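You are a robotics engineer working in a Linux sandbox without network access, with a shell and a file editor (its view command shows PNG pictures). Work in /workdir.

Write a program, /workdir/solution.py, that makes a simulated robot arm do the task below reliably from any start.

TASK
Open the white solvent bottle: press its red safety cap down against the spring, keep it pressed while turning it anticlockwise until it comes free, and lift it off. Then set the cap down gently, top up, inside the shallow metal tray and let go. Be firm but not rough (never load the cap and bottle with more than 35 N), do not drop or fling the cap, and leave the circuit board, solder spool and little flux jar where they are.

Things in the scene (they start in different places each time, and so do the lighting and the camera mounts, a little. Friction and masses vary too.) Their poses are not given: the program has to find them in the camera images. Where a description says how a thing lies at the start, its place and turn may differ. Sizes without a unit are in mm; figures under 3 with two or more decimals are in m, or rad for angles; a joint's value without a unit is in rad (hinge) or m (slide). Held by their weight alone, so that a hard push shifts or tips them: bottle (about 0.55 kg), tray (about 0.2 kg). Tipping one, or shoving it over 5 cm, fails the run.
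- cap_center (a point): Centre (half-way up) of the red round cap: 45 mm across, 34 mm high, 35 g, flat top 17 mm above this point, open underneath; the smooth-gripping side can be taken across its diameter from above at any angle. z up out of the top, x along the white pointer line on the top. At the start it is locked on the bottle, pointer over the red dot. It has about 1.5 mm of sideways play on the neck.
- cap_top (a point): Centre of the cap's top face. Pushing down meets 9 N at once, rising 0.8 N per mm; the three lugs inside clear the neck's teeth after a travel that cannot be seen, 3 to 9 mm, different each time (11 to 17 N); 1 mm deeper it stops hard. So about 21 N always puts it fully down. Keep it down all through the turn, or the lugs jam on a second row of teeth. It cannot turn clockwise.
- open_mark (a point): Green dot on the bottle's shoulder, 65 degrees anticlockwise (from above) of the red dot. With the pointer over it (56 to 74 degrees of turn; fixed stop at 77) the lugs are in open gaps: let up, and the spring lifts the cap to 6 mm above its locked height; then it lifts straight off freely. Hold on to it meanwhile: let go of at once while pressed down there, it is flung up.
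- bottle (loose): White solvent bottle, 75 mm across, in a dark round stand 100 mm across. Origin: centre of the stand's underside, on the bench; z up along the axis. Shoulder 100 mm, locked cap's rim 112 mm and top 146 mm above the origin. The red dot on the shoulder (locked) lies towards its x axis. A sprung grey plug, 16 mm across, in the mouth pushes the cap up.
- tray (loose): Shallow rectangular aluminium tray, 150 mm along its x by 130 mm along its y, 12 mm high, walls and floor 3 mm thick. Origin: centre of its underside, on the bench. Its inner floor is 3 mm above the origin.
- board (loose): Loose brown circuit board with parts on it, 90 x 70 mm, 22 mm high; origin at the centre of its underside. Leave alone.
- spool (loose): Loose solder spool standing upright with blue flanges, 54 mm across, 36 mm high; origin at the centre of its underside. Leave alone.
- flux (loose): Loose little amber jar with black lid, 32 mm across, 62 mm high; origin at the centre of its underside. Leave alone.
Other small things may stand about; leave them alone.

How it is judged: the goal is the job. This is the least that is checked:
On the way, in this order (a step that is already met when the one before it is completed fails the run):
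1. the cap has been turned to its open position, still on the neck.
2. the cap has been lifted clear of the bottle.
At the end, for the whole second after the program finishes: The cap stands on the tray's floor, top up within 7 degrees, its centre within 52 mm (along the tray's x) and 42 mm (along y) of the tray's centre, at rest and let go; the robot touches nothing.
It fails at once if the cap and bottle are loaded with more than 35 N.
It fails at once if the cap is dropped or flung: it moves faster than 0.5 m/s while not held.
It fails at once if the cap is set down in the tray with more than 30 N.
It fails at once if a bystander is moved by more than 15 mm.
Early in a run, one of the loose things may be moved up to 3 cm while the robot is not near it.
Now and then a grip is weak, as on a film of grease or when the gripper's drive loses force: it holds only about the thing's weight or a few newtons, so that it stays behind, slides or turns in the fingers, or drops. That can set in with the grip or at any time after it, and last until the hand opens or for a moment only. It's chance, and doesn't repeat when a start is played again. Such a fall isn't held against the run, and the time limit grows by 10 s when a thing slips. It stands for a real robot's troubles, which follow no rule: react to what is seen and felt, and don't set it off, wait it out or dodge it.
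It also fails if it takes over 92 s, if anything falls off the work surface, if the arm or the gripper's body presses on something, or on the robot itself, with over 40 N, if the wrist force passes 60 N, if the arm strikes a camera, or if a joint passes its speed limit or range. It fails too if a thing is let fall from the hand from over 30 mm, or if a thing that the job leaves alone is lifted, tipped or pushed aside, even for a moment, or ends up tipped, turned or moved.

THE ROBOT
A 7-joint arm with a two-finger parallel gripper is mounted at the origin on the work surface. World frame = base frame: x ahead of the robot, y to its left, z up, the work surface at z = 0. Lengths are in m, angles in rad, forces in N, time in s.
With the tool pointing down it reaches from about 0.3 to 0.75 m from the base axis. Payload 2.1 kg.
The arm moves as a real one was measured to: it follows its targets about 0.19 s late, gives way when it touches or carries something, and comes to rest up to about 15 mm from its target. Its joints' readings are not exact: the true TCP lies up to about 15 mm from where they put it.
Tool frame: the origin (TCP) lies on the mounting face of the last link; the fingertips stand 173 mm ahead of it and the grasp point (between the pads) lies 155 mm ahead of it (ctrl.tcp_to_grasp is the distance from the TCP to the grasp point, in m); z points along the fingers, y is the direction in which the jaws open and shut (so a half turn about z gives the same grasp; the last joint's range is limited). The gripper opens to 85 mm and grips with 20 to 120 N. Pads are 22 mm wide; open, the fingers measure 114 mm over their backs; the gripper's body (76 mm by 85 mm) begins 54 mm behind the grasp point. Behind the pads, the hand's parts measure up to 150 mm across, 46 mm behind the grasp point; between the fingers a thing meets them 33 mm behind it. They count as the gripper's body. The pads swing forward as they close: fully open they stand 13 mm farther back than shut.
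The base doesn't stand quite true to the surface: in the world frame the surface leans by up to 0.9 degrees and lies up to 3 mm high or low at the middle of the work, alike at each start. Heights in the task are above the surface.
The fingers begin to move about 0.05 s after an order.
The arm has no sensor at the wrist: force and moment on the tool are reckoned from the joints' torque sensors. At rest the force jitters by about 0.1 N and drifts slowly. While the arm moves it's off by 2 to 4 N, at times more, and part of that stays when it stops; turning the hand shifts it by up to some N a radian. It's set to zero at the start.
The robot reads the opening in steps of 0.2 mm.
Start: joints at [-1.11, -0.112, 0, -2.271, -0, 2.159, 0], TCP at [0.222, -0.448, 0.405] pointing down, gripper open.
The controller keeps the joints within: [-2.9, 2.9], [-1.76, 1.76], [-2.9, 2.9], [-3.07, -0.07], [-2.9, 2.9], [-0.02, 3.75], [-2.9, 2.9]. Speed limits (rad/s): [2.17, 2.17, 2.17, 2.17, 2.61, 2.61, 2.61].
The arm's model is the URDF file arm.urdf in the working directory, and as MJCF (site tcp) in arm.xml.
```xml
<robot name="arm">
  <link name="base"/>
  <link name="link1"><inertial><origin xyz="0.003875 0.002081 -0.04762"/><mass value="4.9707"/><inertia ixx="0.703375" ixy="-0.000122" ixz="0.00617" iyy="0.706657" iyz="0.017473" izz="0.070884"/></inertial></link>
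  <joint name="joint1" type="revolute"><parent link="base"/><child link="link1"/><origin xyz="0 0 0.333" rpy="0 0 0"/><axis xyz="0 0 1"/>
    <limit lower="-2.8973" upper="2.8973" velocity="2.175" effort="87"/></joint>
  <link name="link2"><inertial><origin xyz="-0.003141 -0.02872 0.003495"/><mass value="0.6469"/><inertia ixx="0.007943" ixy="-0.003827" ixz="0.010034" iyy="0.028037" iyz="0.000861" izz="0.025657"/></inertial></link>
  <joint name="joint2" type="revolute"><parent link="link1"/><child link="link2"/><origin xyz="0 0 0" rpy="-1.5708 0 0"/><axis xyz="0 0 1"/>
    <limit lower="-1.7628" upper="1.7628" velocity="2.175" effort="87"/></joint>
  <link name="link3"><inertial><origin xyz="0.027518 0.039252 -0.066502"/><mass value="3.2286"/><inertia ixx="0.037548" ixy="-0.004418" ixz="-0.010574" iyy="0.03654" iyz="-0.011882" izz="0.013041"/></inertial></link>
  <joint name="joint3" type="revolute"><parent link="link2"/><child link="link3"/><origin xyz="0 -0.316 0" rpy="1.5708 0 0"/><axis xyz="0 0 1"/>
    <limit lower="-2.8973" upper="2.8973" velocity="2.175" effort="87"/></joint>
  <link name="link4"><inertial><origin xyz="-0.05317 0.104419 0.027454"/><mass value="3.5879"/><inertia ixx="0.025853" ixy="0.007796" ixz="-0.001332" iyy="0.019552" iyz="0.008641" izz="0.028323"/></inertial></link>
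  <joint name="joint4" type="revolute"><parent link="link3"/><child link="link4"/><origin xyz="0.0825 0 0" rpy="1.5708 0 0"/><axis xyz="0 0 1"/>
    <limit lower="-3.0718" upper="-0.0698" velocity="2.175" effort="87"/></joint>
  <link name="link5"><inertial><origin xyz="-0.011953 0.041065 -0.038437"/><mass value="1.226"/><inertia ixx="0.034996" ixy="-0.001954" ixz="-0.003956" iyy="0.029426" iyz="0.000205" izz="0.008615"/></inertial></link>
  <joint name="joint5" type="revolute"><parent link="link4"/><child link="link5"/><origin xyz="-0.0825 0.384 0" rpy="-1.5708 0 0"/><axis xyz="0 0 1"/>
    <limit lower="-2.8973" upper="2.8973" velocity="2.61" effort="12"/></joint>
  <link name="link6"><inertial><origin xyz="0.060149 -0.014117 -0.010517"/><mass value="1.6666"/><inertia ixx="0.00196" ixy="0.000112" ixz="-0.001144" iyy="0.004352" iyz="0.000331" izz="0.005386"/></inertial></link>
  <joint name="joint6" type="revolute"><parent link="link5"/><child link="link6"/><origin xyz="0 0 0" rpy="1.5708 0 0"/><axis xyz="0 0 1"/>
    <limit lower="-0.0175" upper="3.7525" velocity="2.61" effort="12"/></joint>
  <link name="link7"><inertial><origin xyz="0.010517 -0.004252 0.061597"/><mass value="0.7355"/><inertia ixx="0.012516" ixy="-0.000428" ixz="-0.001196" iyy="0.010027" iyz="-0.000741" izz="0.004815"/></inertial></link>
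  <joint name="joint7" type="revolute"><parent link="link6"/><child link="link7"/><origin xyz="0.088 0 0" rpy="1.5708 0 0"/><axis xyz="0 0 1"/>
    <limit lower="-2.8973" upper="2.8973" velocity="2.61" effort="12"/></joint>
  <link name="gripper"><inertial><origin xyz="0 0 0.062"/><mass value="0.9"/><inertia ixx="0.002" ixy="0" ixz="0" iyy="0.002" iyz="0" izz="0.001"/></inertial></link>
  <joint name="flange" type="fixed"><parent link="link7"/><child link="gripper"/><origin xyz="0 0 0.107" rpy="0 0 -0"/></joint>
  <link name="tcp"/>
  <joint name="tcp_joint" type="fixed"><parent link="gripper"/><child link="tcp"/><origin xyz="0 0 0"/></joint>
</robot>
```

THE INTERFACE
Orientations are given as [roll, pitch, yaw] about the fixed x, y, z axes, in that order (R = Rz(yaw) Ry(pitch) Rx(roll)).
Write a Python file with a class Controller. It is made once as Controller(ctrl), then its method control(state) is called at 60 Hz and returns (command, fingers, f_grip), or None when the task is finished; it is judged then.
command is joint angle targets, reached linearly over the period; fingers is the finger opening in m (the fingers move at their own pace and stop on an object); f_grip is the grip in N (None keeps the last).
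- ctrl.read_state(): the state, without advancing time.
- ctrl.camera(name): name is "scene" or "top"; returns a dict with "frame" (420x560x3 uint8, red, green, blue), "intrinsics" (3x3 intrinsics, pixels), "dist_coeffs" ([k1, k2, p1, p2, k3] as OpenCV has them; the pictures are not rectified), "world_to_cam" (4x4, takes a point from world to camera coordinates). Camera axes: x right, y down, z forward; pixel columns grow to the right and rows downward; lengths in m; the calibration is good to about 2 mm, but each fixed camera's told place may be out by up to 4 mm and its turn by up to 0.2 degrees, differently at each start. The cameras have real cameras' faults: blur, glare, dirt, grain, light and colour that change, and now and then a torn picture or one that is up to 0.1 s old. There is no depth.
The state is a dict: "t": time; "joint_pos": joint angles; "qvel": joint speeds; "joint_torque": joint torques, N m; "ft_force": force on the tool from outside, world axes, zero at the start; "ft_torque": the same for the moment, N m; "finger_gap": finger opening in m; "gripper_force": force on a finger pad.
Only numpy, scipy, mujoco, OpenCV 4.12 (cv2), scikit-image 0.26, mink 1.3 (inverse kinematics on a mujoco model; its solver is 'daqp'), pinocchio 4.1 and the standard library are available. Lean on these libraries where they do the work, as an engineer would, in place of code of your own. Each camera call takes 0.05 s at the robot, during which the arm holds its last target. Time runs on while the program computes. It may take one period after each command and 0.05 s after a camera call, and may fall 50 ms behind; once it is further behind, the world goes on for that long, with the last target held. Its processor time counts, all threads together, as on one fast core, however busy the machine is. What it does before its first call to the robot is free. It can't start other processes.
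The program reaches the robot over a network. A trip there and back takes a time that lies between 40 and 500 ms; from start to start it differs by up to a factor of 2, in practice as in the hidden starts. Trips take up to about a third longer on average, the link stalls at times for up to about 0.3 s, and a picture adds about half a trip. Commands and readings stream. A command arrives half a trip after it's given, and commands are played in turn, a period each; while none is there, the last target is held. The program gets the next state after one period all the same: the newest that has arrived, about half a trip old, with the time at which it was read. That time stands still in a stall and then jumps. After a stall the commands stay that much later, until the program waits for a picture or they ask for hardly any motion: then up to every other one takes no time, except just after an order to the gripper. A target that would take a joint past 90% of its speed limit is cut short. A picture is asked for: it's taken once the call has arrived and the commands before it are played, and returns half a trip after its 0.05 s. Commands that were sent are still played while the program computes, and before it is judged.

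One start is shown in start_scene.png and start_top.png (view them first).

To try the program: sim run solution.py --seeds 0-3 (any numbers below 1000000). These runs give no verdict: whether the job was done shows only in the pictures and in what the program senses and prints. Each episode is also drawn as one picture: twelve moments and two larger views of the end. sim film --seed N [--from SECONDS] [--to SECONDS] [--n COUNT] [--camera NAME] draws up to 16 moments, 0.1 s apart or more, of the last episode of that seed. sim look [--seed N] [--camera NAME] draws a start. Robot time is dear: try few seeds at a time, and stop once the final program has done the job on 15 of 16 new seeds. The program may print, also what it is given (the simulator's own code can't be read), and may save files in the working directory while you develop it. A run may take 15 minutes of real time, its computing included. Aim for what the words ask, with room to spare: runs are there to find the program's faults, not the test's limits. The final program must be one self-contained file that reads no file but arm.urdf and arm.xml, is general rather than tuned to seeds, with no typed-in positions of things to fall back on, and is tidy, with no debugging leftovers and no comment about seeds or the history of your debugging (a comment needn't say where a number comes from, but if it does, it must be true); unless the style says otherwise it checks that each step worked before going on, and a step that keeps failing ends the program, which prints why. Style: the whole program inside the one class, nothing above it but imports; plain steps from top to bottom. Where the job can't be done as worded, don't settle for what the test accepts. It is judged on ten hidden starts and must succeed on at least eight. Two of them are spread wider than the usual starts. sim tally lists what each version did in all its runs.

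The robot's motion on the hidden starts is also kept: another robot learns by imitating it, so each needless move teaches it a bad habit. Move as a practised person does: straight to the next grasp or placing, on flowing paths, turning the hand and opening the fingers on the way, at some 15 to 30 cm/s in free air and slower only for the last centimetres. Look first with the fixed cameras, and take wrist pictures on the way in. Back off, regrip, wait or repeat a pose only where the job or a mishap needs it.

View /workdir/start_scene.png

View /workdir/start_top.png

```bash
cd /workdir; ls -la; cat arm.xml; sim --help; nproc; python -V
```

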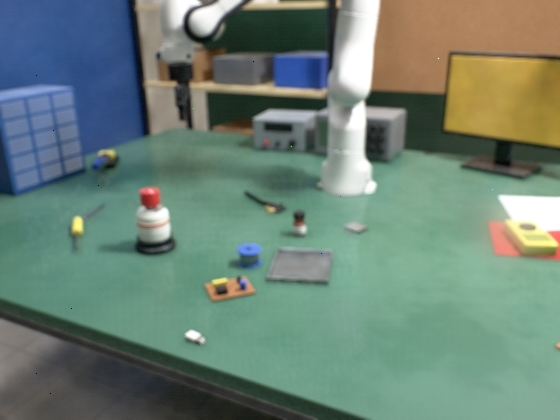

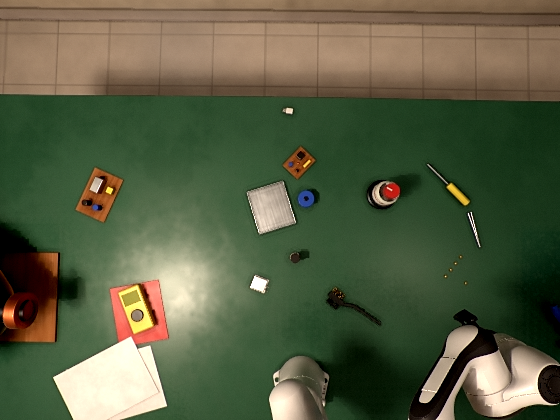

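```text
total 576
drwxr-xr-x  3 agent agent   4096 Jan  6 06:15 .
drwxr-xr-x 23 root  root    4096 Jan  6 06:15 ..
-rw-r--r--  1 agent agent   3558 Jan  1  1970 arm.urdf
-rw-r--r--  1 agent agent   2530 Jan  1  1970 arm.xml
drwxr-xr-x  2 agent agent   4096 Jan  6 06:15 pics
-rw-r--r--  1 agent agent 264810 Jan  1  1970 start_scene.png
-rw-r--r--  1 agent agent 301937 Jan  1  1970 start_top.png
<mujoco model="arm">
  <compiler angle="radian" eulerseq="XYZ"/>
  <worldbody>
    <body name="link1" pos="0 0 0.333" euler="0 0 0">
      <joint name="joint1" axis="0 0 1" range="-2.8973 2.8973" armature="0.187"/>
      <inertial pos="0.003875 0.002081 -0.04762" mass="4.9707" fullinertia="0.703375 0.706657 0.070884 -0.000122 0.00617 0.017473"/>
      <body name="link2" pos="0 0 0" euler="-1.5708 0 0">
        <joint name="joint2" axis="0 0 1" range="-1.7628 1.7628" armature="0.0886"/>
        <inertial pos="-0.003141 -0.02872 0.003495" mass="0.6469" fullinertia="0.007943 0.028037 0.025657 -0.003827 0.010034 0.000861"/>
        <body name="link3" pos="0 -0.316 0" euler="1.5708 0 0">
          <joint name="joint3" axis="0 0 1" range="-2.8973 2.8973" armature="0.0942"/>
          <inertial pos="0.027518 0.039252 -0.066502" mass="3.2286" fullinertia="0.037548 0.03654 0.013041 -0.004418 -0.010574 -0.011882"/>
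          <body name="link4" pos="0.0825 0 0" euler="1.5708 0 0">
            <joint name="joint4" axis="0 0 1" range="-3.0718 -0.0698" armature="0.119"/>
            <inertial pos="-0.05317 0.104419 0.027454" mass="3.5879" fullinertia="0.025853 0.019552 0.028323 0.007796 -0.001332 0.008641"/>
            <body name="link5" pos="-0.0825 0.384 0" euler="-1.5708 0 0">
              <joint name="joint5" axis="0 0 1" range="-2.8973 2.8973" armature="0.0706"/>
              <inertial pos="-0.011953 0.041065 -0.038437" mass="1.226" fullinertia="0.034996 0.029426 0.008615 -0.001954 -0.003956 0.000205"/>
              <body name="link6" pos="0 0 0" euler="1.5708 0 0">
                <joint name="joint6" axis="0 0 1" range="-0.0175 3.7525" armature="0.0382"/>
                <inertial pos="0.060149 -0.014117 -0.010517" mass="1.6666" fullinertia="0.00196 0.004352 0.005386 0.000112 -0.001144 0.000331"/>
                <body name="link7" pos="0.088 0 0" euler="1.5708 0 0">
                  <joint name="joint7" axis="0 0 1" range="-2.8973 2.8973" armature="0.0348"/>
                  <inertial pos="0.010517 -0.004252 0.061597" mass="0.7355" fullinertia="0.012516 0.010027 0.004815 -0.000428 -0.001196 -0.000741"/>
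                  <body name="gripper" pos="0 0 0.107" euler="0 0 -0">
                    <inertial pos="0 0 0.062" mass="0.9" diaginertia="0.002 0.002 0.001"/>
                    <site name="tcp" pos="0 0 0"/>
                  </body>
                </body>
              </body>
            </body>
          </body>
        </body>
      </body>
    </body>
  </worldbody>
</mujoco>usage: sim [-h] {run,look,film,tally} ...

positional arguments:
  {run,look,film,tally}

options:
  -h, --help            show this help message and exit
4
Python 3.13.15
```

```bash
cd /workdir; for c in run look film tally; do sim $c --help; done; ls pics; for s in 1 2 3 4 5 6; do sim look --seed $s; done; ls pics
```

```text
usage: sim run [-h] [--seeds SEEDS] [--film] program

positional arguments:
  program

options:
  -h, --help     show this help message and exit
  --seeds SEEDS
  --film
usage: sim look [-h] [--seed SEED] [--camera CAMERA]

options:
  -h, --help       show this help message and exit
  --seed SEED
  --camera CAMERA
usage: sim film [-h] [--seed SEED] [--from START] [--to STOP] [--n N]
                [--camera CAMERA]

options:
  -h, --help       show this help message and exit
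  --seed SEED
  --from START
  --to STOP
  --n N
  --camera CAMERA
usage: sim tally [-h] [program]

positional arguments:
  program

options:
  -h, --help  show this help message and exit
picture: /workdir/pics/look_1.png
picture: /workdir/pics/look_2.png
picture: /workdir/pics/look_3.png
picture: /workdir/pics/look_4.png
picture: /workdir/pics/look_5.png
picture: /workdir/pics/look_6.png
look_1.png
look_2.png
look_3.png
look_4.png
look_5.png
look_6.png
```

```bash
cd /workdir; python -c "
import cv2
print(cv2.imread('pics/look_1.png').shape)"; sim look --seed 1 --camera top; ls pics
```

View /workdir/pics/look_2.png

```text
(420, 560, 3)
picture: /workdir/pics/look_7.png
look_1.png
look_2.png
look_3.png
look_4.png
look_5.png
look_6.png
look_7.png
```

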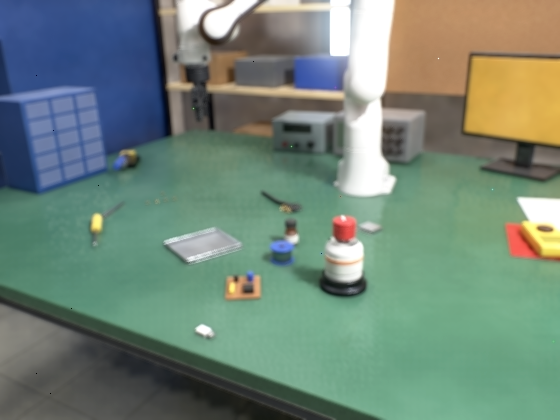

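```bash
cd /workdir; mkdir -p dev/looks; rm pics/*; for s in $(seq 0 23); do for c in scene top; do f=$(sim look --seed $s --camera $c | sed 's/picture: //'); mv $f dev/looks/${c}_$s.png; done; done
python -c "
import cv2,numpy as np
for c,sl in (('top',np.s_[90:330,140:460]),('scene',np.s_[130:370,100:420])):
  ims=[cv2.imread(f'dev/looks/{c}_{s}.png')[sl] for s in range(24)]
  cv2.imwrite(f'dev/m_{c}.png',np.vstack([np.hstack(ims[i*6:i*6+6]) for i in range(4)]))
"
cat > dev/grab.py <<'E'
import numpy as np, pickle, time
class Controller:
    def __init__(s,ctrl):
        s.c=ctrl; s.n=0
        print([a for a in dir(ctrl) if not a.startswith('_')], ctrl.tcp_to_grasp)
    def control(s,st):
        print(st)
        out=[]
        for k in range(3):
            for n in ('top','scene'):
                out.append((n,s.c.camera(n))); print(n,s.c.read_state()['t'])
        for n,d in out[:2]: print(n,{k:v for k,v in d.items() if k!='frame'})
        pickle.dump(out,open(f'/workdir/dev/grab_{int(time.time()*1000)}.pkl','wb'))
        return None
E
sim run dev/grab.py --seeds 0-1; ls dev
```

View /workdir/dev/m_top.png

View /workdir/dev/m_scene.png

```text
seed 0: ran (2.03 s)
  peaks (forces smoothed over 0.04 s; joint_speed as a share of its limit): {'wrist_N': 0.08, 'joint_speed': 0.0}
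  printed:
    ['MotionError', 'camera', 'read_state', 'tcp_to_grasp'] 0.1547
    {'t': 0.0, 'joint_pos': array([-1.11001483e+00, -1.08899514e-01,  2.86088082e-05, -2.27121774e+00,
           -2.26237526e-07,  2.15899667e+00,  2.80691790e-05]), 'qvel': array([-2.59916073e-03, -1.32051419e-03, -2.15541323e-03,  2.49440240e-04,
            1.44546415e-03,  3.54556283e-03,  5.83319181e-06]), 'joint_torque': array([ 1.36165437e-02, -2.68046944e+01, -5.24265990e-02,  2.25672648e+01,
            5.69408412e-01,  2.48174457e+00,  1.09250298e-01]), 'ft_force': array([0., 0., 0.]), 'ft_torque': array([-0.00311859, -0.00201722, -0.00469086]), 'gripper_force': 0.0, 'finger_gap': 0.085306}
    top 0.1
    scene 0.2083
    top 0.35
    scene 0.475
    top 0.5917
    scene 0.7083
    top {'intrinsics': array([[377.475     ,   0.        , 287.94083333],
           [  0.        , 377.06666667, 210.025     ],
           [  0.        ,   0.        ,   1.        ]]), 'dist_coeffs': array([-5.457e-02,  6.415e-02,  2.800e-04, -1.000e-05, -2.073e-02]), 'world_to_cam': array([[-0.00595981, -0.99989992,  0.01283062,  0.02568123],
           [-0.9973369 ,  0.00501088, -0.07275994,  0.57813588],
           [ 0.07268836, -0.01323008, -0.99726695,  1.20930059],
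           [ 0.        ,  0.        ,  0.        ,  1.        ]])}
    scene {'intrinsics': array([[530.075 ,   0.    , 275.3   ],
           [  0.    , 530.075 , 219.9125],
           [  0.    ,   0.    ,   1.    ]]), 'dist_coeffs': array([0.0078, 0.    , 0.    , 0.    , 0.    ]), 'world_to_cam': array([[-0.49849858,  0.8668818 , -0.0038873 ,  0.24541779],
           [ 0.32716517,  0.18397928, -0.92688434, -0.09557765],
           [-0.80278398, -0.46332232, -0.37532694,  1.68321971],
           [ 0.        ,  0.        ,  0.        ,  1.        ]])}
seed 1: ran (2.23 s)
  peaks (forces smoothed over 0.04 s; joint_speed as a share of its limit): {'wrist_N': 0.08, 'joint_speed': 0.0}
  printed:
    ['MotionError', 'camera', 'read_state', 'tcp_to_grasp'] 0.1547
    {'t': 0.0, 'joint_pos': array([-1.10999676e+00, -1.08882949e-01,  3.40192851e-06, -2.27123573e+00,
            4.87966428e-06,  2.15904447e+00, -7.65693370e-06]), 'qvel': array([-0.0022131 , -0.00034007,  0.00288144,  0.00253333,  0.00177686,
            0.00154163,  0.00076219]), 'joint_torque': array([ 1.93410511e-02, -2.67620986e+01, -3.19492588e-02,  2.26179703e+01,
            6.07352185e-01,  2.49810433e+00,  1.08583363e-01]), 'ft_force': array([0., 0., 0.]), 'ft_torque': array([ 0.00462899, -0.01059091,  0.00313343]), 'gripper_force': 0.0, 'finger_gap': 0.085306}
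    top 0.1167
    scene 0.2833
    top 0.4417
    scene 0.6
    top 0.7417
    scene 0.9
    top {'intrinsics': array([[377.475     ,   0.        , 287.94083333],
           [  0.        , 377.06666667, 210.025     ],
           [  0.        ,   0.        ,   1.        ]]), 'dist_coeffs': array([-5.457e-02,  6.415e-02,  2.800e-04, -1.000e-05, -2.073e-02]), 'world_to_cam': array([[-0.02057038, -0.99973175,  0.01064378,  0.04471165],
           [-0.99646851,  0.01963405, -0.08163949,  0.57397458],
           [ 0.08140861, -0.01228554, -0.99660509,  1.2286609 ],
           [ 0.        ,  0.        ,  0.        ,  1.        ]])}
    scene {'intrinsics': array([[530.075 ,   0.    , 275.3   ],
           [  0.    , 530.075 , 219.9125],
           [  0.    ,   0.    ,   1.    ]]), 'dist_coeffs': array([0.0078, 0.    , 0.    , 0.    , 0.    ]), 'world_to_cam': array([[-0.47610279,  0.87937851, -0.00442299,  0.22736909],
           [ 0.31393682,  0.16526549, -0.93494973, -0.08942411],
           [-0.82144373, -0.44652072, -0.35475265,  1.66902113],
           [ 0.        ,  0.        ,  0.        ,  1.        ]])}
2 run
grab.py
grab_1799216281968.pkl
grab_1799216282253.pkl
looks
m_scene.png
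m_top.png
```

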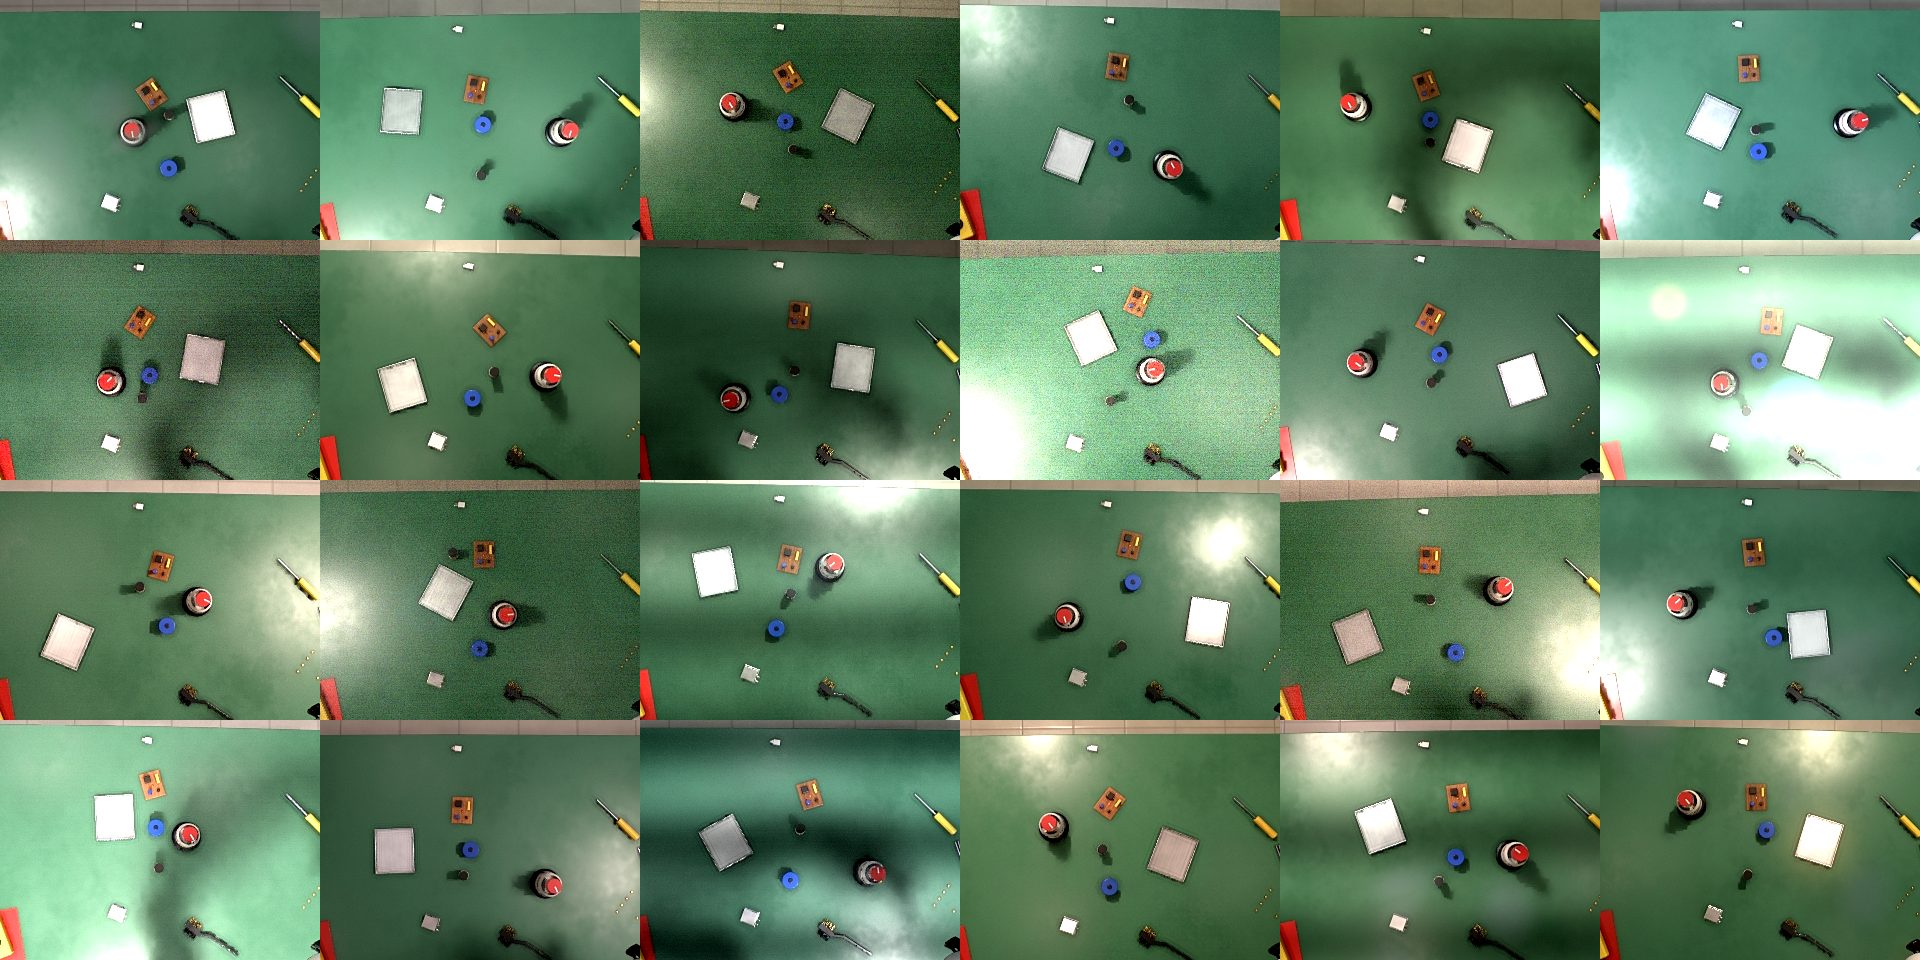

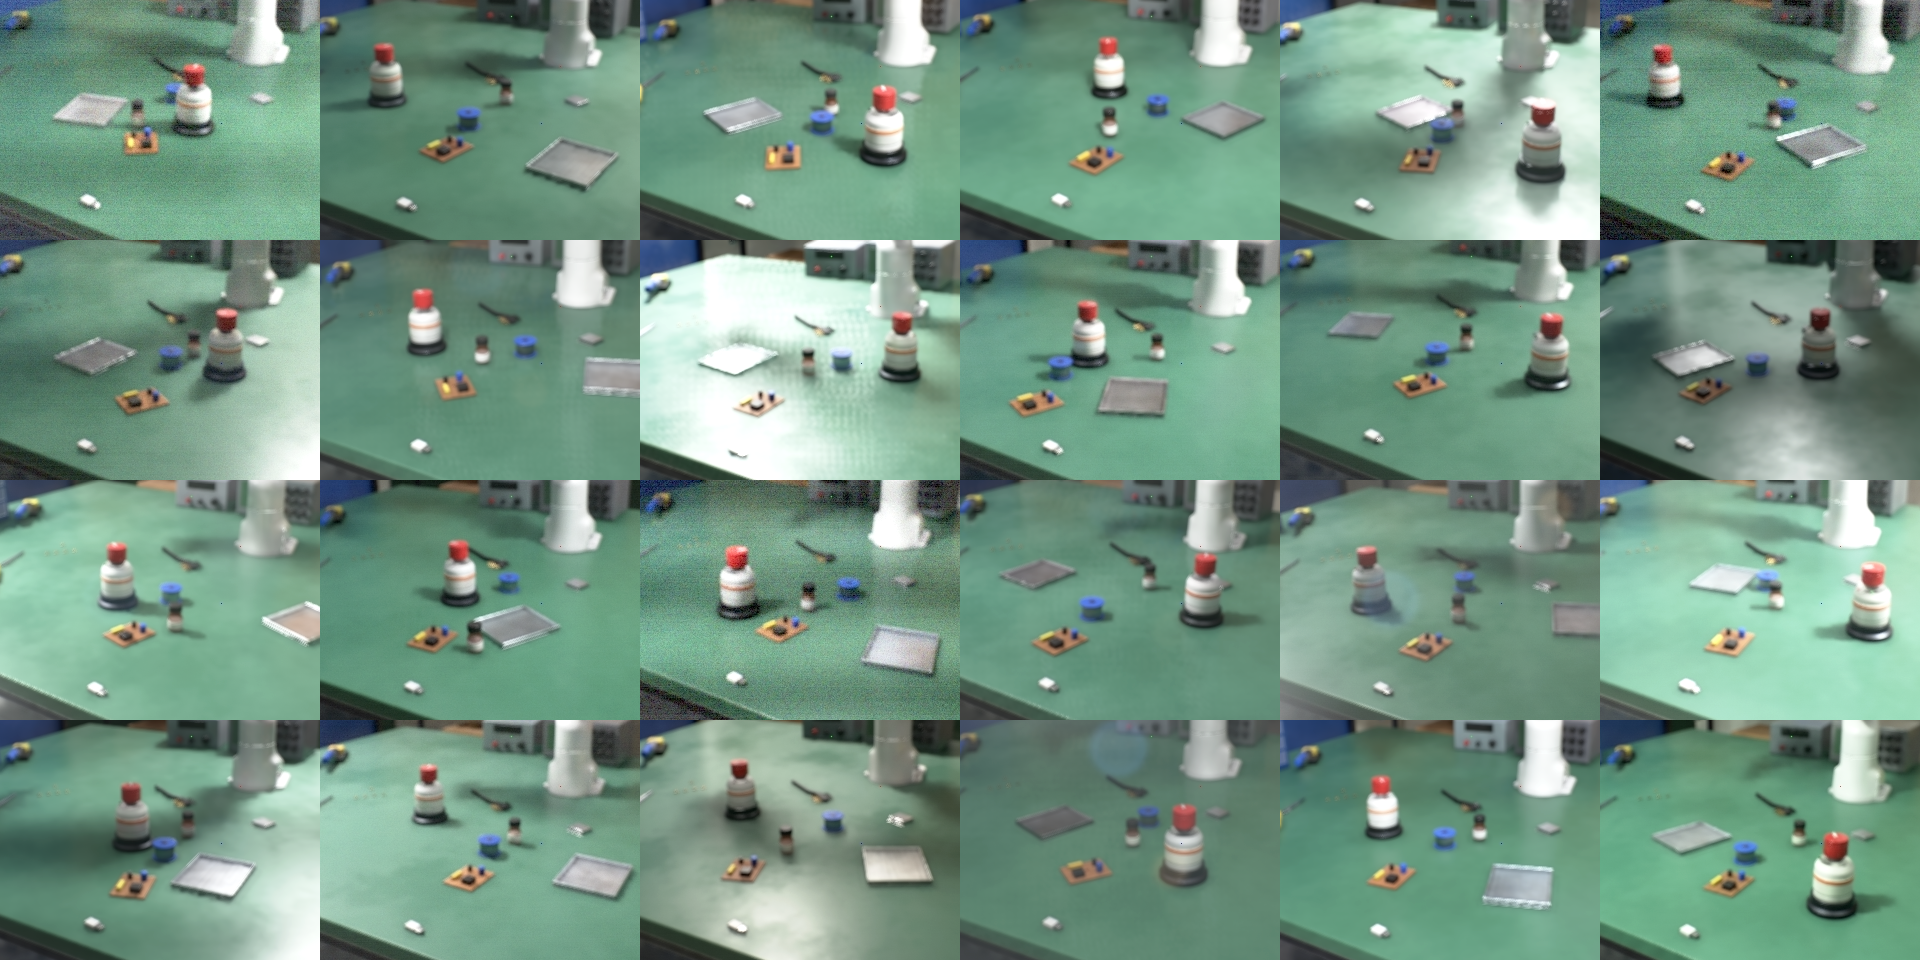

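```bash
cd /workdir; for s in $(seq 24 79); do for c in scene top; do f=$(sim look --seed $s --camera $c | sed 's/picture: //'); mv $f dev/looks/${c}_$s.png; done; done
python -c "
import cv2,numpy as np,pickle,glob
d=pickle.load(open(sorted(glob.glob('dev/grab_*.pkl'))[0],'rb'))
for n,p in d[:2]: print(n,np.linalg.inv(p['world_to_cam'])[:3,3])
up=lambda a:cv2.resize(a,None,fx=4,fy=4,interpolation=cv2.INTER_CUBIC)
a=[up(p['frame'][10:150,130:270,::-1]) for n,p in d if n=='scene']
b=[up(p['frame'][280:420,410:550,::-1]) for n,p in d if n=='top']
cv2.imwrite('dev/v.png',np.vstack([np.hstack(a),np.hstack(b)]))
ims=[cv2.resize(cv2.imread(f'dev/looks/top_{s}.png')[90:330,140:460],None,fx=.75,fy=.75,interpolation=cv2.INTER_AREA) for s in range(24,80)]
cv2.imwrite(f'dev/m_top.png',np.vstack([np.hstack(ims[i*8:i*8+8]) for i in range(7)]))
"
```

View /workdir/dev/v.png

View /workdir/dev/m_top.png

```text
top [0.47284375 0.04852497 1.2708728 ]
scene [1.50733153 0.56008774 0.50948828]
```

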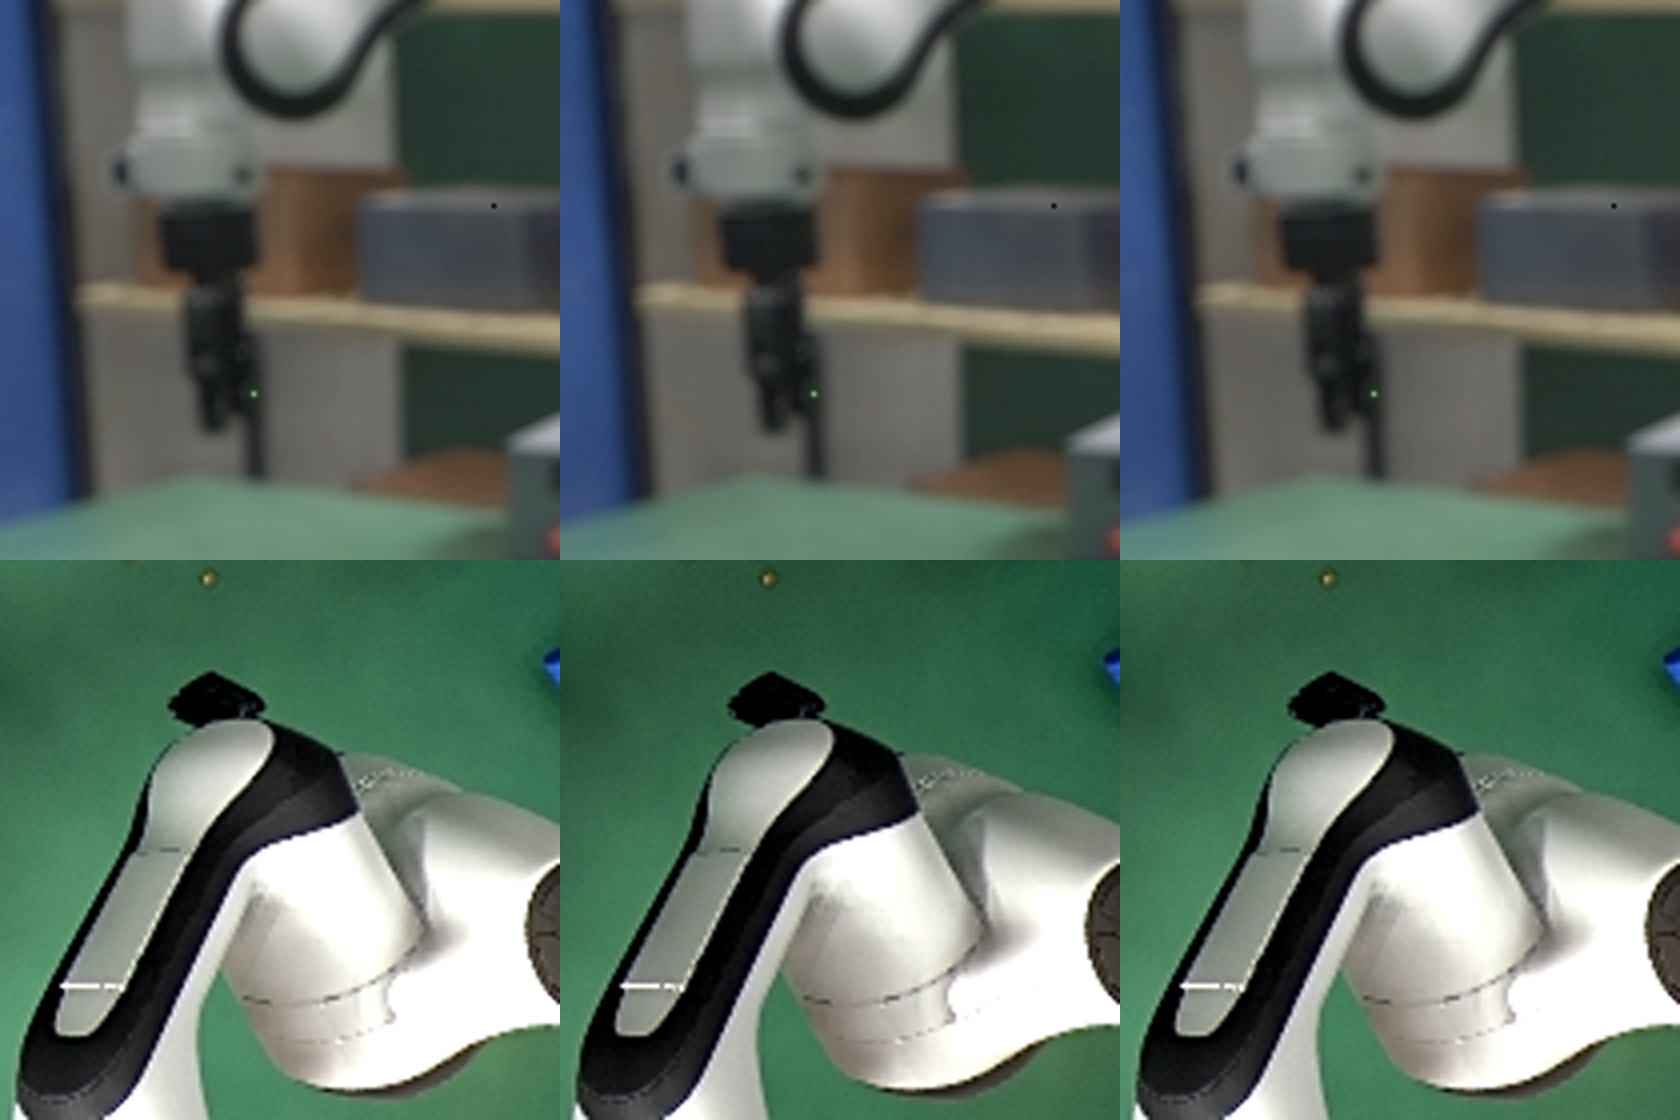

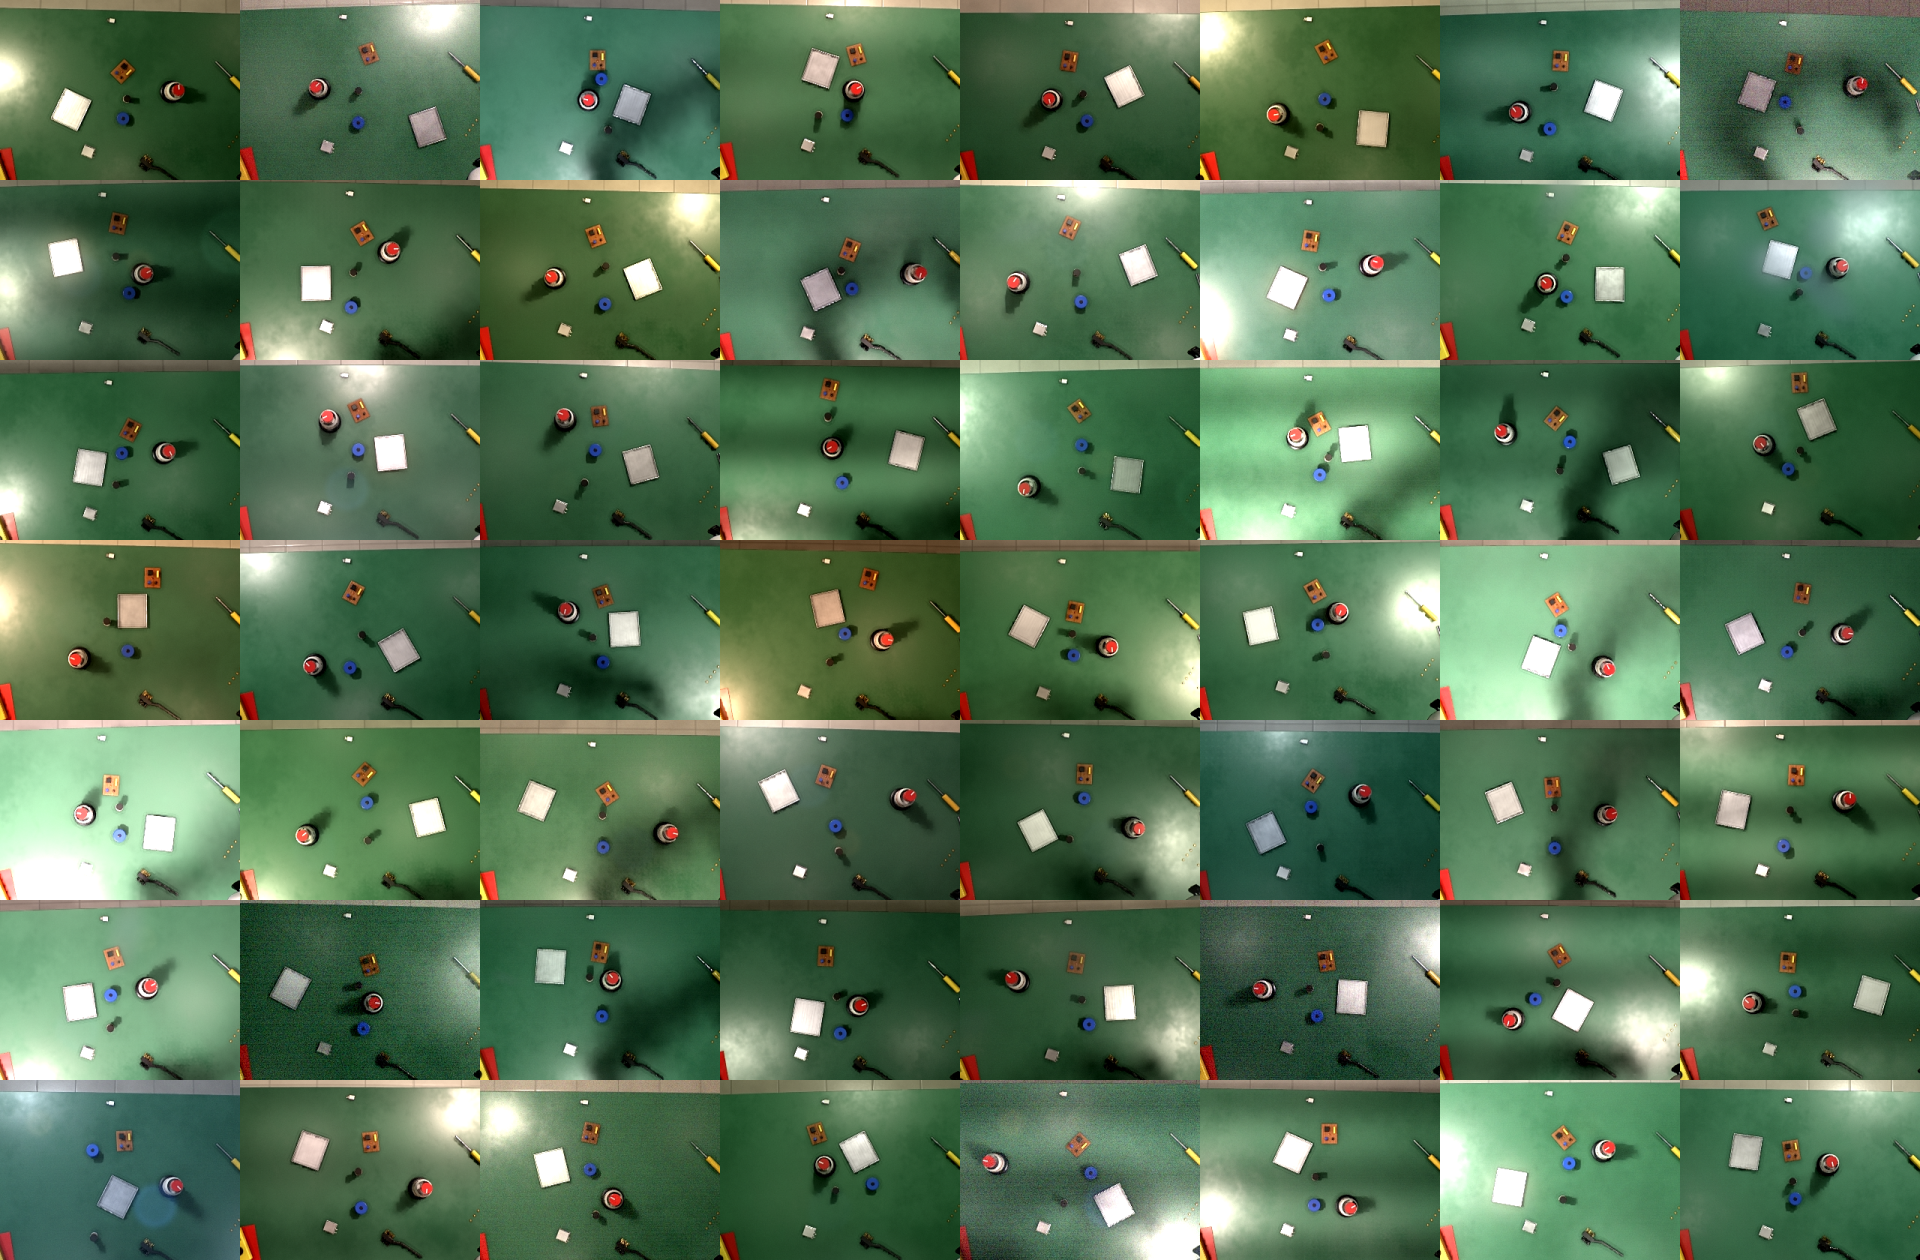

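```bash
cd /workdir; cat > dev/vis.py <<'E'
import cv2, numpy as np
class V:
    CELL = 0.003
    CAP_R, CAP_H, CAP_Z = 0.0225, 0.034, 0.129
    def __init__(self):
        x, y = np.meshgrid(np.arange(0.15, 0.87, self.CELL), np.arange(-0.6, 0.6, self.CELL), indexing="ij")
        self.grid = np.dstack([x, y])
        r=np.hypot(x,y)
        self.reach=(r>0.26)&(r<0.8)
    @staticmethod
    def project(pic, points):
        T, K = pic["world_to_cam"], pic["intrinsics"]
        k1, k2, p1, p2, k3 = pic["dist_coeffs"]
        c = np.asarray(points) @ T[:3, :3].T + T[:3, 3]
        x, y = c[..., 0] / c[..., 2], c[..., 1] / c[..., 2]
        r2 = x * x + y * y
        radial = 1 + r2 * (k1 + r2 * (k2 + r2 * k3))
        u = x * radial + 2 * p1 * x * y + p2 * (r2 + 2 * x * x)
        v = y * radial + 2 * p2 * x * y + p1 * (r2 + 2 * y * y)
        return np.stack([K[0, 0] * u + K[0, 2], K[1, 1] * v + K[1, 2]], -1)
    def plan_view(self, pic, image, z):
        uv = self.project(pic, np.dstack([self.grid, np.full(self.grid.shape[:2], z)]))
        return cv2.remap(image, uv.astype(np.float32), None, cv2.INTER_LINEAR, borderMode=cv2.BORDER_REPLICATE)
    @staticmethod
    def redness(pic):
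        r, g, b = cv2.split(cv2.GaussianBlur(pic["frame"].astype(np.float32), (0, 0), 0.7))
        return np.maximum(r - g - 0.7*np.maximum(g - b, 0), 0)
    def find_cap(self, top, scene):
        d=np.hypot(*np.mgrid[-14:15,-14:15])*self.CELL
        disc=(d<self.CAP_R); ring=(d>self.CAP_R+.006)&(d<.042)
        k=(disc/disc.sum()-2*ring/ring.sum()).astype(np.float32)
        a=cv2.filter2D(self.plan_view(top,self.redness(top),0.143),-1,k)
        b=cv2.dilate(self.plan_view(scene,cv2.blur(self.redness(scene),(9,9)),0.129),np.ones((31,31)))
        s=np.maximum(a,0)*np.sqrt(b+1)*self.reach
        i=np.unravel_index(s.argmax(),s.shape)
        s2=s.copy(); s2[max(0,i[0]-12):i[0]+12,max(0,i[1]-12):i[1]+12]=0
        return self.grid[i], a[i], s2.max()/s[i]
    def find_tray(self, top):
        img=self.plan_view(top,top["frame"].astype(np.float32),0.010)
        img=cv2.GaussianBlur(np.log(img+20),(0,0),0.8)
        r,g,b=cv2.split(img)
        grey=(r+b)/2-g
        lum=(r+g+b)/3
        grads=[(cv2.Sobel(c,-1,0,1)/8,cv2.Sobel(c,-1,1,0)/8) for c in (grey,lum)]
        best=np.zeros(lum.shape,np.float32); ang=np.zeros_like(best)
        H,W=lum.shape
        def line(a,length):
            n=int(length/self.CELL/2)
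            k=np.zeros((2*n+1,2*n+1),np.float32); t=np.arange(-n,n+1)
            k[np.rint(n+t*np.cos(a)).astype(int),np.rint(n+t*np.sin(a)).astype(int)]=1
            return k/k.sum()
        angles=np.radians(np.arange(0,180,6))
        edge=[]
        for a in angles:
            k=line(a+np.pi/2,0.11)
            e=sum(w*np.abs(cv2.filter2D(gx*np.float32(np.cos(a))+gy*np.float32(np.sin(a)),-1,k)) for w,(gx,gy) in zip((2,1),grads))
            edge.append(np.log(cv2.dilate(e,np.ones((2,2)))+1e-4))
        for j,a in enumerate(angles):
            s=0
            for m,half in ((j,.075),((j+15)%30,.065)):
                d=np.rint(half/self.CELL*np.array([np.cos(angles[m]),np.sin(angles[m])])).astype(int)
                s=s+np.roll(edge[m],d,(0,1))+np.roll(edge[m],-d,(0,1))
            s=np.exp(s/4)*self.reach
            ang[s>best]=a; best=np.maximum(best,s)
        i=np.unravel_index(best.argmax(),best.shape)
        s2=best.copy(); s2[max(0,i[0]-12):i[0]+12,max(0,i[1]-12):i[1]+12]=0
        return self.grid[i],ang[i],best[i],s2.max()/best[i]
if __name__=='__main__':
    import pickle,glob,time
    cv2.setNumThreads(1)
    d=dict(pickle.load(open(sorted(glob.glob('dev/grab_*.pkl'))[0],'rb'))[:2])
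    v=V(); ims=[]
    for s in range(80):
        P={n:dict(d[n],frame=cv2.imread(f'dev/looks/{n}_{s}.png')[...,::-1].copy()) for n in d}
        t=time.time(); c=v.find_cap(P['top'],P['scene']); t1=time.time(); tr=v.find_tray(P['top']); t2=time.time()
        print(s,c[0].round(3),'%.0f %.2f'%c[1:],tr[0].round(3),'%.2f %.3f %.2f'%tr[1:],'%.3f %.3f'%(t1-t,t2-t1))
E
python dev/vis.py
```

```text
0 [0.537 0.084] 99 0.03 [ 0.585 -0.174] 0.21 0.465 0.32 0.044 0.413
1 [ 0.528 -0.27 ] 129 0.06 [0.615 0.258] 3.04 0.369 0.37 0.043 0.418
2 [0.624 0.213] 113 0.05 [ 0.588 -0.168] 2.62 0.620 0.34 0.045 0.417
3 [ 0.417 -0.156] 124 0.06 [0.465 0.174] 2.72 0.465 0.97 0.046 0.418
4 [0.624 0.273] 146 0.10 [ 0.489 -0.093] 2.83 0.514 0.64 0.043 0.416
5 [ 0.558 -0.3  ] 140 0.06 [0.576 0.15 ] 2.72 0.396 0.35 0.043 0.442
6 [0.504 0.159] 146 0.07 [ 0.579 -0.147] 2.93 0.483 0.40 0.050 0.460
7 [ 0.516 -0.216] 158 0.05 [0.498 0.258] 0.31 0.499 0.81 0.046 0.472
8 [0.45 0.21] 97 0.05 [ 0.549 -0.183] 2.93 0.627 0.38 0.047 0.456
9 [ 0.537 -0.105] 112 0.04 [0.657 0.093] 0.42 0.382 0.36 0.046 0.456
10 [0.564 0.252] 141 0.07 [ 0.507 -0.279] 0.31 0.443 0.26 0.047 0.437
11 [0.501 0.117] 87 0.08 [ 0.603 -0.165] 2.72 0.241 0.59 0.047 0.445
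12 [ 0.564 -0.129] 137 0.10 [0.444 0.306] 2.72 0.537 0.44 0.047 0.445
13 [ 0.519 -0.078] 118 0.08 [0.606 0.108] 2.62 0.435 0.51 0.045 0.413
14 [ 0.678 -0.108] 98 0.09 [0.681 0.279] 0.21 0.421 0.47 0.044 0.414
15 [0.522 0.168] 117 0.06 [0.255 0.528] 0.31 0.538 0.77 0.044 0.438
16 [ 0.603 -0.195] 129 0.08 [0.459 0.273] 0.31 0.476 0.50 0.047 0.454
17 [0.561 0.252] 130 0.02 [ 0.459 -0.162] 0.10 0.457 0.34 0.046 0.458
18 [ 0.582 -0.09 ] 136 0.07 [0.657 0.147] 0.00 0.298 0.99 0.048 0.459
19 [ 0.423 -0.219] 113 0.07 [0.546 0.282] 0.00 0.540 0.35 0.047 0.464
20 [ 0.459 -0.231] 89 0.15 [0.576 0.243] 0.52 0.569 0.50 0.049 0.460
21 [0.621 0.213] 137 0.06 [ 0.528 -0.18 ] 2.72 0.455 0.55 0.049 0.454
22 [ 0.519 -0.237] 122 0.13 [0.63  0.195] 0.31 0.535 0.74 0.048 0.447
23 [0.696 0.222] 114 0.06 [ 0.573 -0.204] 2.83 0.386 0.90 0.051 0.460
24 [ 0.561 -0.234] 113 0.07 [0.495 0.213] 2.72 0.606 0.68 0.048 0.464
25 [0.582 0.177] 128 0.06 [ 0.408 -0.303] 0.31 0.510 0.89 0.048 0.459
26 [0.525 0.048] 146 0.07 [ 0.51  -0.147] 2.72 0.538 0.70 0.048 0.452
27 [ 0.57  -0.063] 147 0.06 [0.27  0.531] 0.31 0.491 1.00 0.047 0.438
28 [0.534 0.123] 124 0.05 [ 0.591 -0.204] 0.42 0.587 0.83 0.046 0.424
29 [0.471 0.189] 141 0.09 [ 0.402 -0.234] 3.04 0.623 0.67 0.051 0.461
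30 [0.48  0.174] 116 0.07 [ 0.525 -0.198] 2.72 0.474 0.60 0.049 0.462
31 [ 0.585 -0.249] 119 0.09 [0.576 0.189] 2.83 0.449 0.37 0.052 0.465
32 [ 0.549 -0.105] 96 0.05 [0.639 0.24 ] 0.21 0.264 0.71 0.050 0.454
33 [ 0.648 -0.132] 132 0.16 [0.522 0.195] 0.00 0.492 0.51 0.049 0.456
34 [0.543 0.195] 137 0.06 [ 0.534 -0.195] 0.31 0.631 0.43 0.048 0.435
35 [ 0.549 -0.324] 102 0.11 [0.495 0.081] 0.42 0.594 0.39 0.045 0.449
36 [0.522 0.264] 136 0.05 [ 0.597 -0.27 ] 0.31 0.485 0.38 0.048 0.468
37 [ 0.591 -0.231] 145 0.02 [0.501 0.144] 2.72 0.267 0.39 0.047 0.467
38 [0.513 0.054] 118 0.06 [ 0.51  -0.225] 0.00 0.486 0.99 0.053 0.473
39 [ 0.579 -0.171] 98 0.08 [0.627 0.084] 2.83 0.289 0.98 0.048 0.470
40 [ 0.558 -0.195] 114 0.03 [0.504 0.132] 2.93 0.521 0.29 0.049 0.451
41 [0.705 0.129] 126 0.05 [ 0.564 -0.144] 0.10 0.365 0.53 0.049 0.410
42 [0.711 0.144] 128 0.04 [ 0.51  -0.186] 0.21 0.494 0.46 0.033 0.315
43 [0.579 0.03 ] 119 0.06 [ 0.57  -0.303] 2.83 0.488 0.38 0.034 0.314
44 [0.42  0.222] 85 0.09 [ 0.462 -0.213] 3.04 0.465 0.48 0.031 0.328
45 [0.63  0.096] 101 0.16 [ 0.603 -0.162] 0.10 0.342 0.52 0.038 0.336
46 [0.645 0.234] 128 0.07 [ 0.507 -0.276] 0.31 0.593 0.66 0.033 0.319
47 [0.597 0.156] 79 0.06 [ 0.717 -0.084] 0.31 0.545 0.81 0.032 0.348
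48 [0.453 0.18 ] 146 0.08 [ 0.663 -0.063] 0.00 0.560 0.53 0.038 0.353
49 [0.423 0.201] 123 0.05 [ 0.483 -0.174] 0.52 0.602 0.73 0.031 0.349
50 [0.654 0.135] 102 0.07 [ 0.579 -0.114] 0.00 0.518 0.58 0.042 0.364
51 [ 0.522 -0.186] 131 0.02 [0.678 0.051] 0.21 0.532 0.23 0.038 0.340
52 [ 0.495 -0.123] 138 0.06 [0.6   0.222] 2.62 0.558 0.49 0.033 0.312
53 [ 0.645 -0.087] 140 0.09 [0.603 0.258] 0.21 0.457 0.57 0.032 0.401
54 [ 0.405 -0.192] 146 0.06 [0.459 0.081] 2.72 0.310 0.77 0.042 0.307
55 [ 0.549 -0.189] 103 0.07 [0.567 0.243] 0.42 0.554 0.39 0.032 0.306
56 [0.555 0.153] 91 0.04 [ 0.471 -0.18 ] 3.04 0.244 0.63 0.031 0.320
57 [0.468 0.231] 117 0.05 [ 0.54  -0.306] 0.21 0.481 0.27 0.029 0.346
58 [ 0.468 -0.285] 142 0.08 [0.624 0.279] 2.72 0.473 0.72 0.036 0.317
59 [ 0.618 -0.282] 120 0.05 [0.669 0.27 ] 0.42 0.362 0.61 0.029 0.310
60 [ 0.489 -0.234] 107 0.10 [0.489 0.183] 0.42 0.615 0.51 0.036 0.360
61 [ 0.639 -0.183] 101 0.06 [0.483 0.237] 0.42 0.540 0.42 0.037 0.328
62 [ 0.546 -0.204] 110 0.12 [0.615 0.246] 0.42 0.462 0.55 0.030 0.310
63 [ 0.606 -0.201] 115 0.06 [0.585 0.294] 2.93 0.424 0.67 0.040 0.331
64 [ 0.579 -0.123] 132 0.09 [0.528 0.177] 0.10 0.326 0.28 0.039 0.321
65 [ 0.513 -0.057] 109 0.05 [0.594 0.309] 2.62 0.611 0.39 0.030 0.363
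66 [ 0.612 -0.054] 111 0.10 [0.69  0.219] 3.04 0.500 0.92 0.041 0.330
67 [ 0.501 -0.081] 121 0.07 [0.462 0.144] 2.93 0.547 0.47 0.030 0.340
68 [0.618 0.273] 109 0.05 [ 0.519 -0.18 ] 0.00 0.453 0.77 0.041 0.366
69 [0.576 0.243] 108 0.06 [ 0.546 -0.147] 3.04 0.527 0.93 0.029 0.305
70 [0.447 0.204] 141 0.07 [ 0.489 -0.06 ] 2.62 0.452 0.57 0.029 0.317
71 [0.519 0.204] 98 0.08 [ 0.549 -0.327] 2.83 0.642 0.58 0.033 0.322
72 [ 0.498 -0.225] 103 0.06 [0.459 0.009] 2.62 0.364 0.56 0.029 0.318
73 [ 0.486 -0.264] 143 0.06 [0.258 0.516] 0.31 0.612 0.73 0.029 0.361
74 [ 0.447 -0.057] 147 0.04 [0.594 0.21 ] 0.21 0.389 0.54 0.039 0.338
75 [0.591 0.063] 88 0.12 [ 0.657 -0.093] 0.42 0.549 0.88 0.028 0.337
76 [0.606 0.363] 127 0.04 [ 0.42  -0.153] 0.42 0.349 0.52 0.040 0.384
77 [ 0.411 -0.117] 136 0.06 [0.66  0.114] 2.72 0.497 0.52 0.041 0.413
78 [ 0.654 -0.198] 146 0.13 [0.507 0.222] 2.93 0.203 0.98 0.047 0.414
79 [ 0.597 -0.129] 116 0.08 [0.666 0.24 ] 3.04 0.453 0.53 0.042 0.373
```

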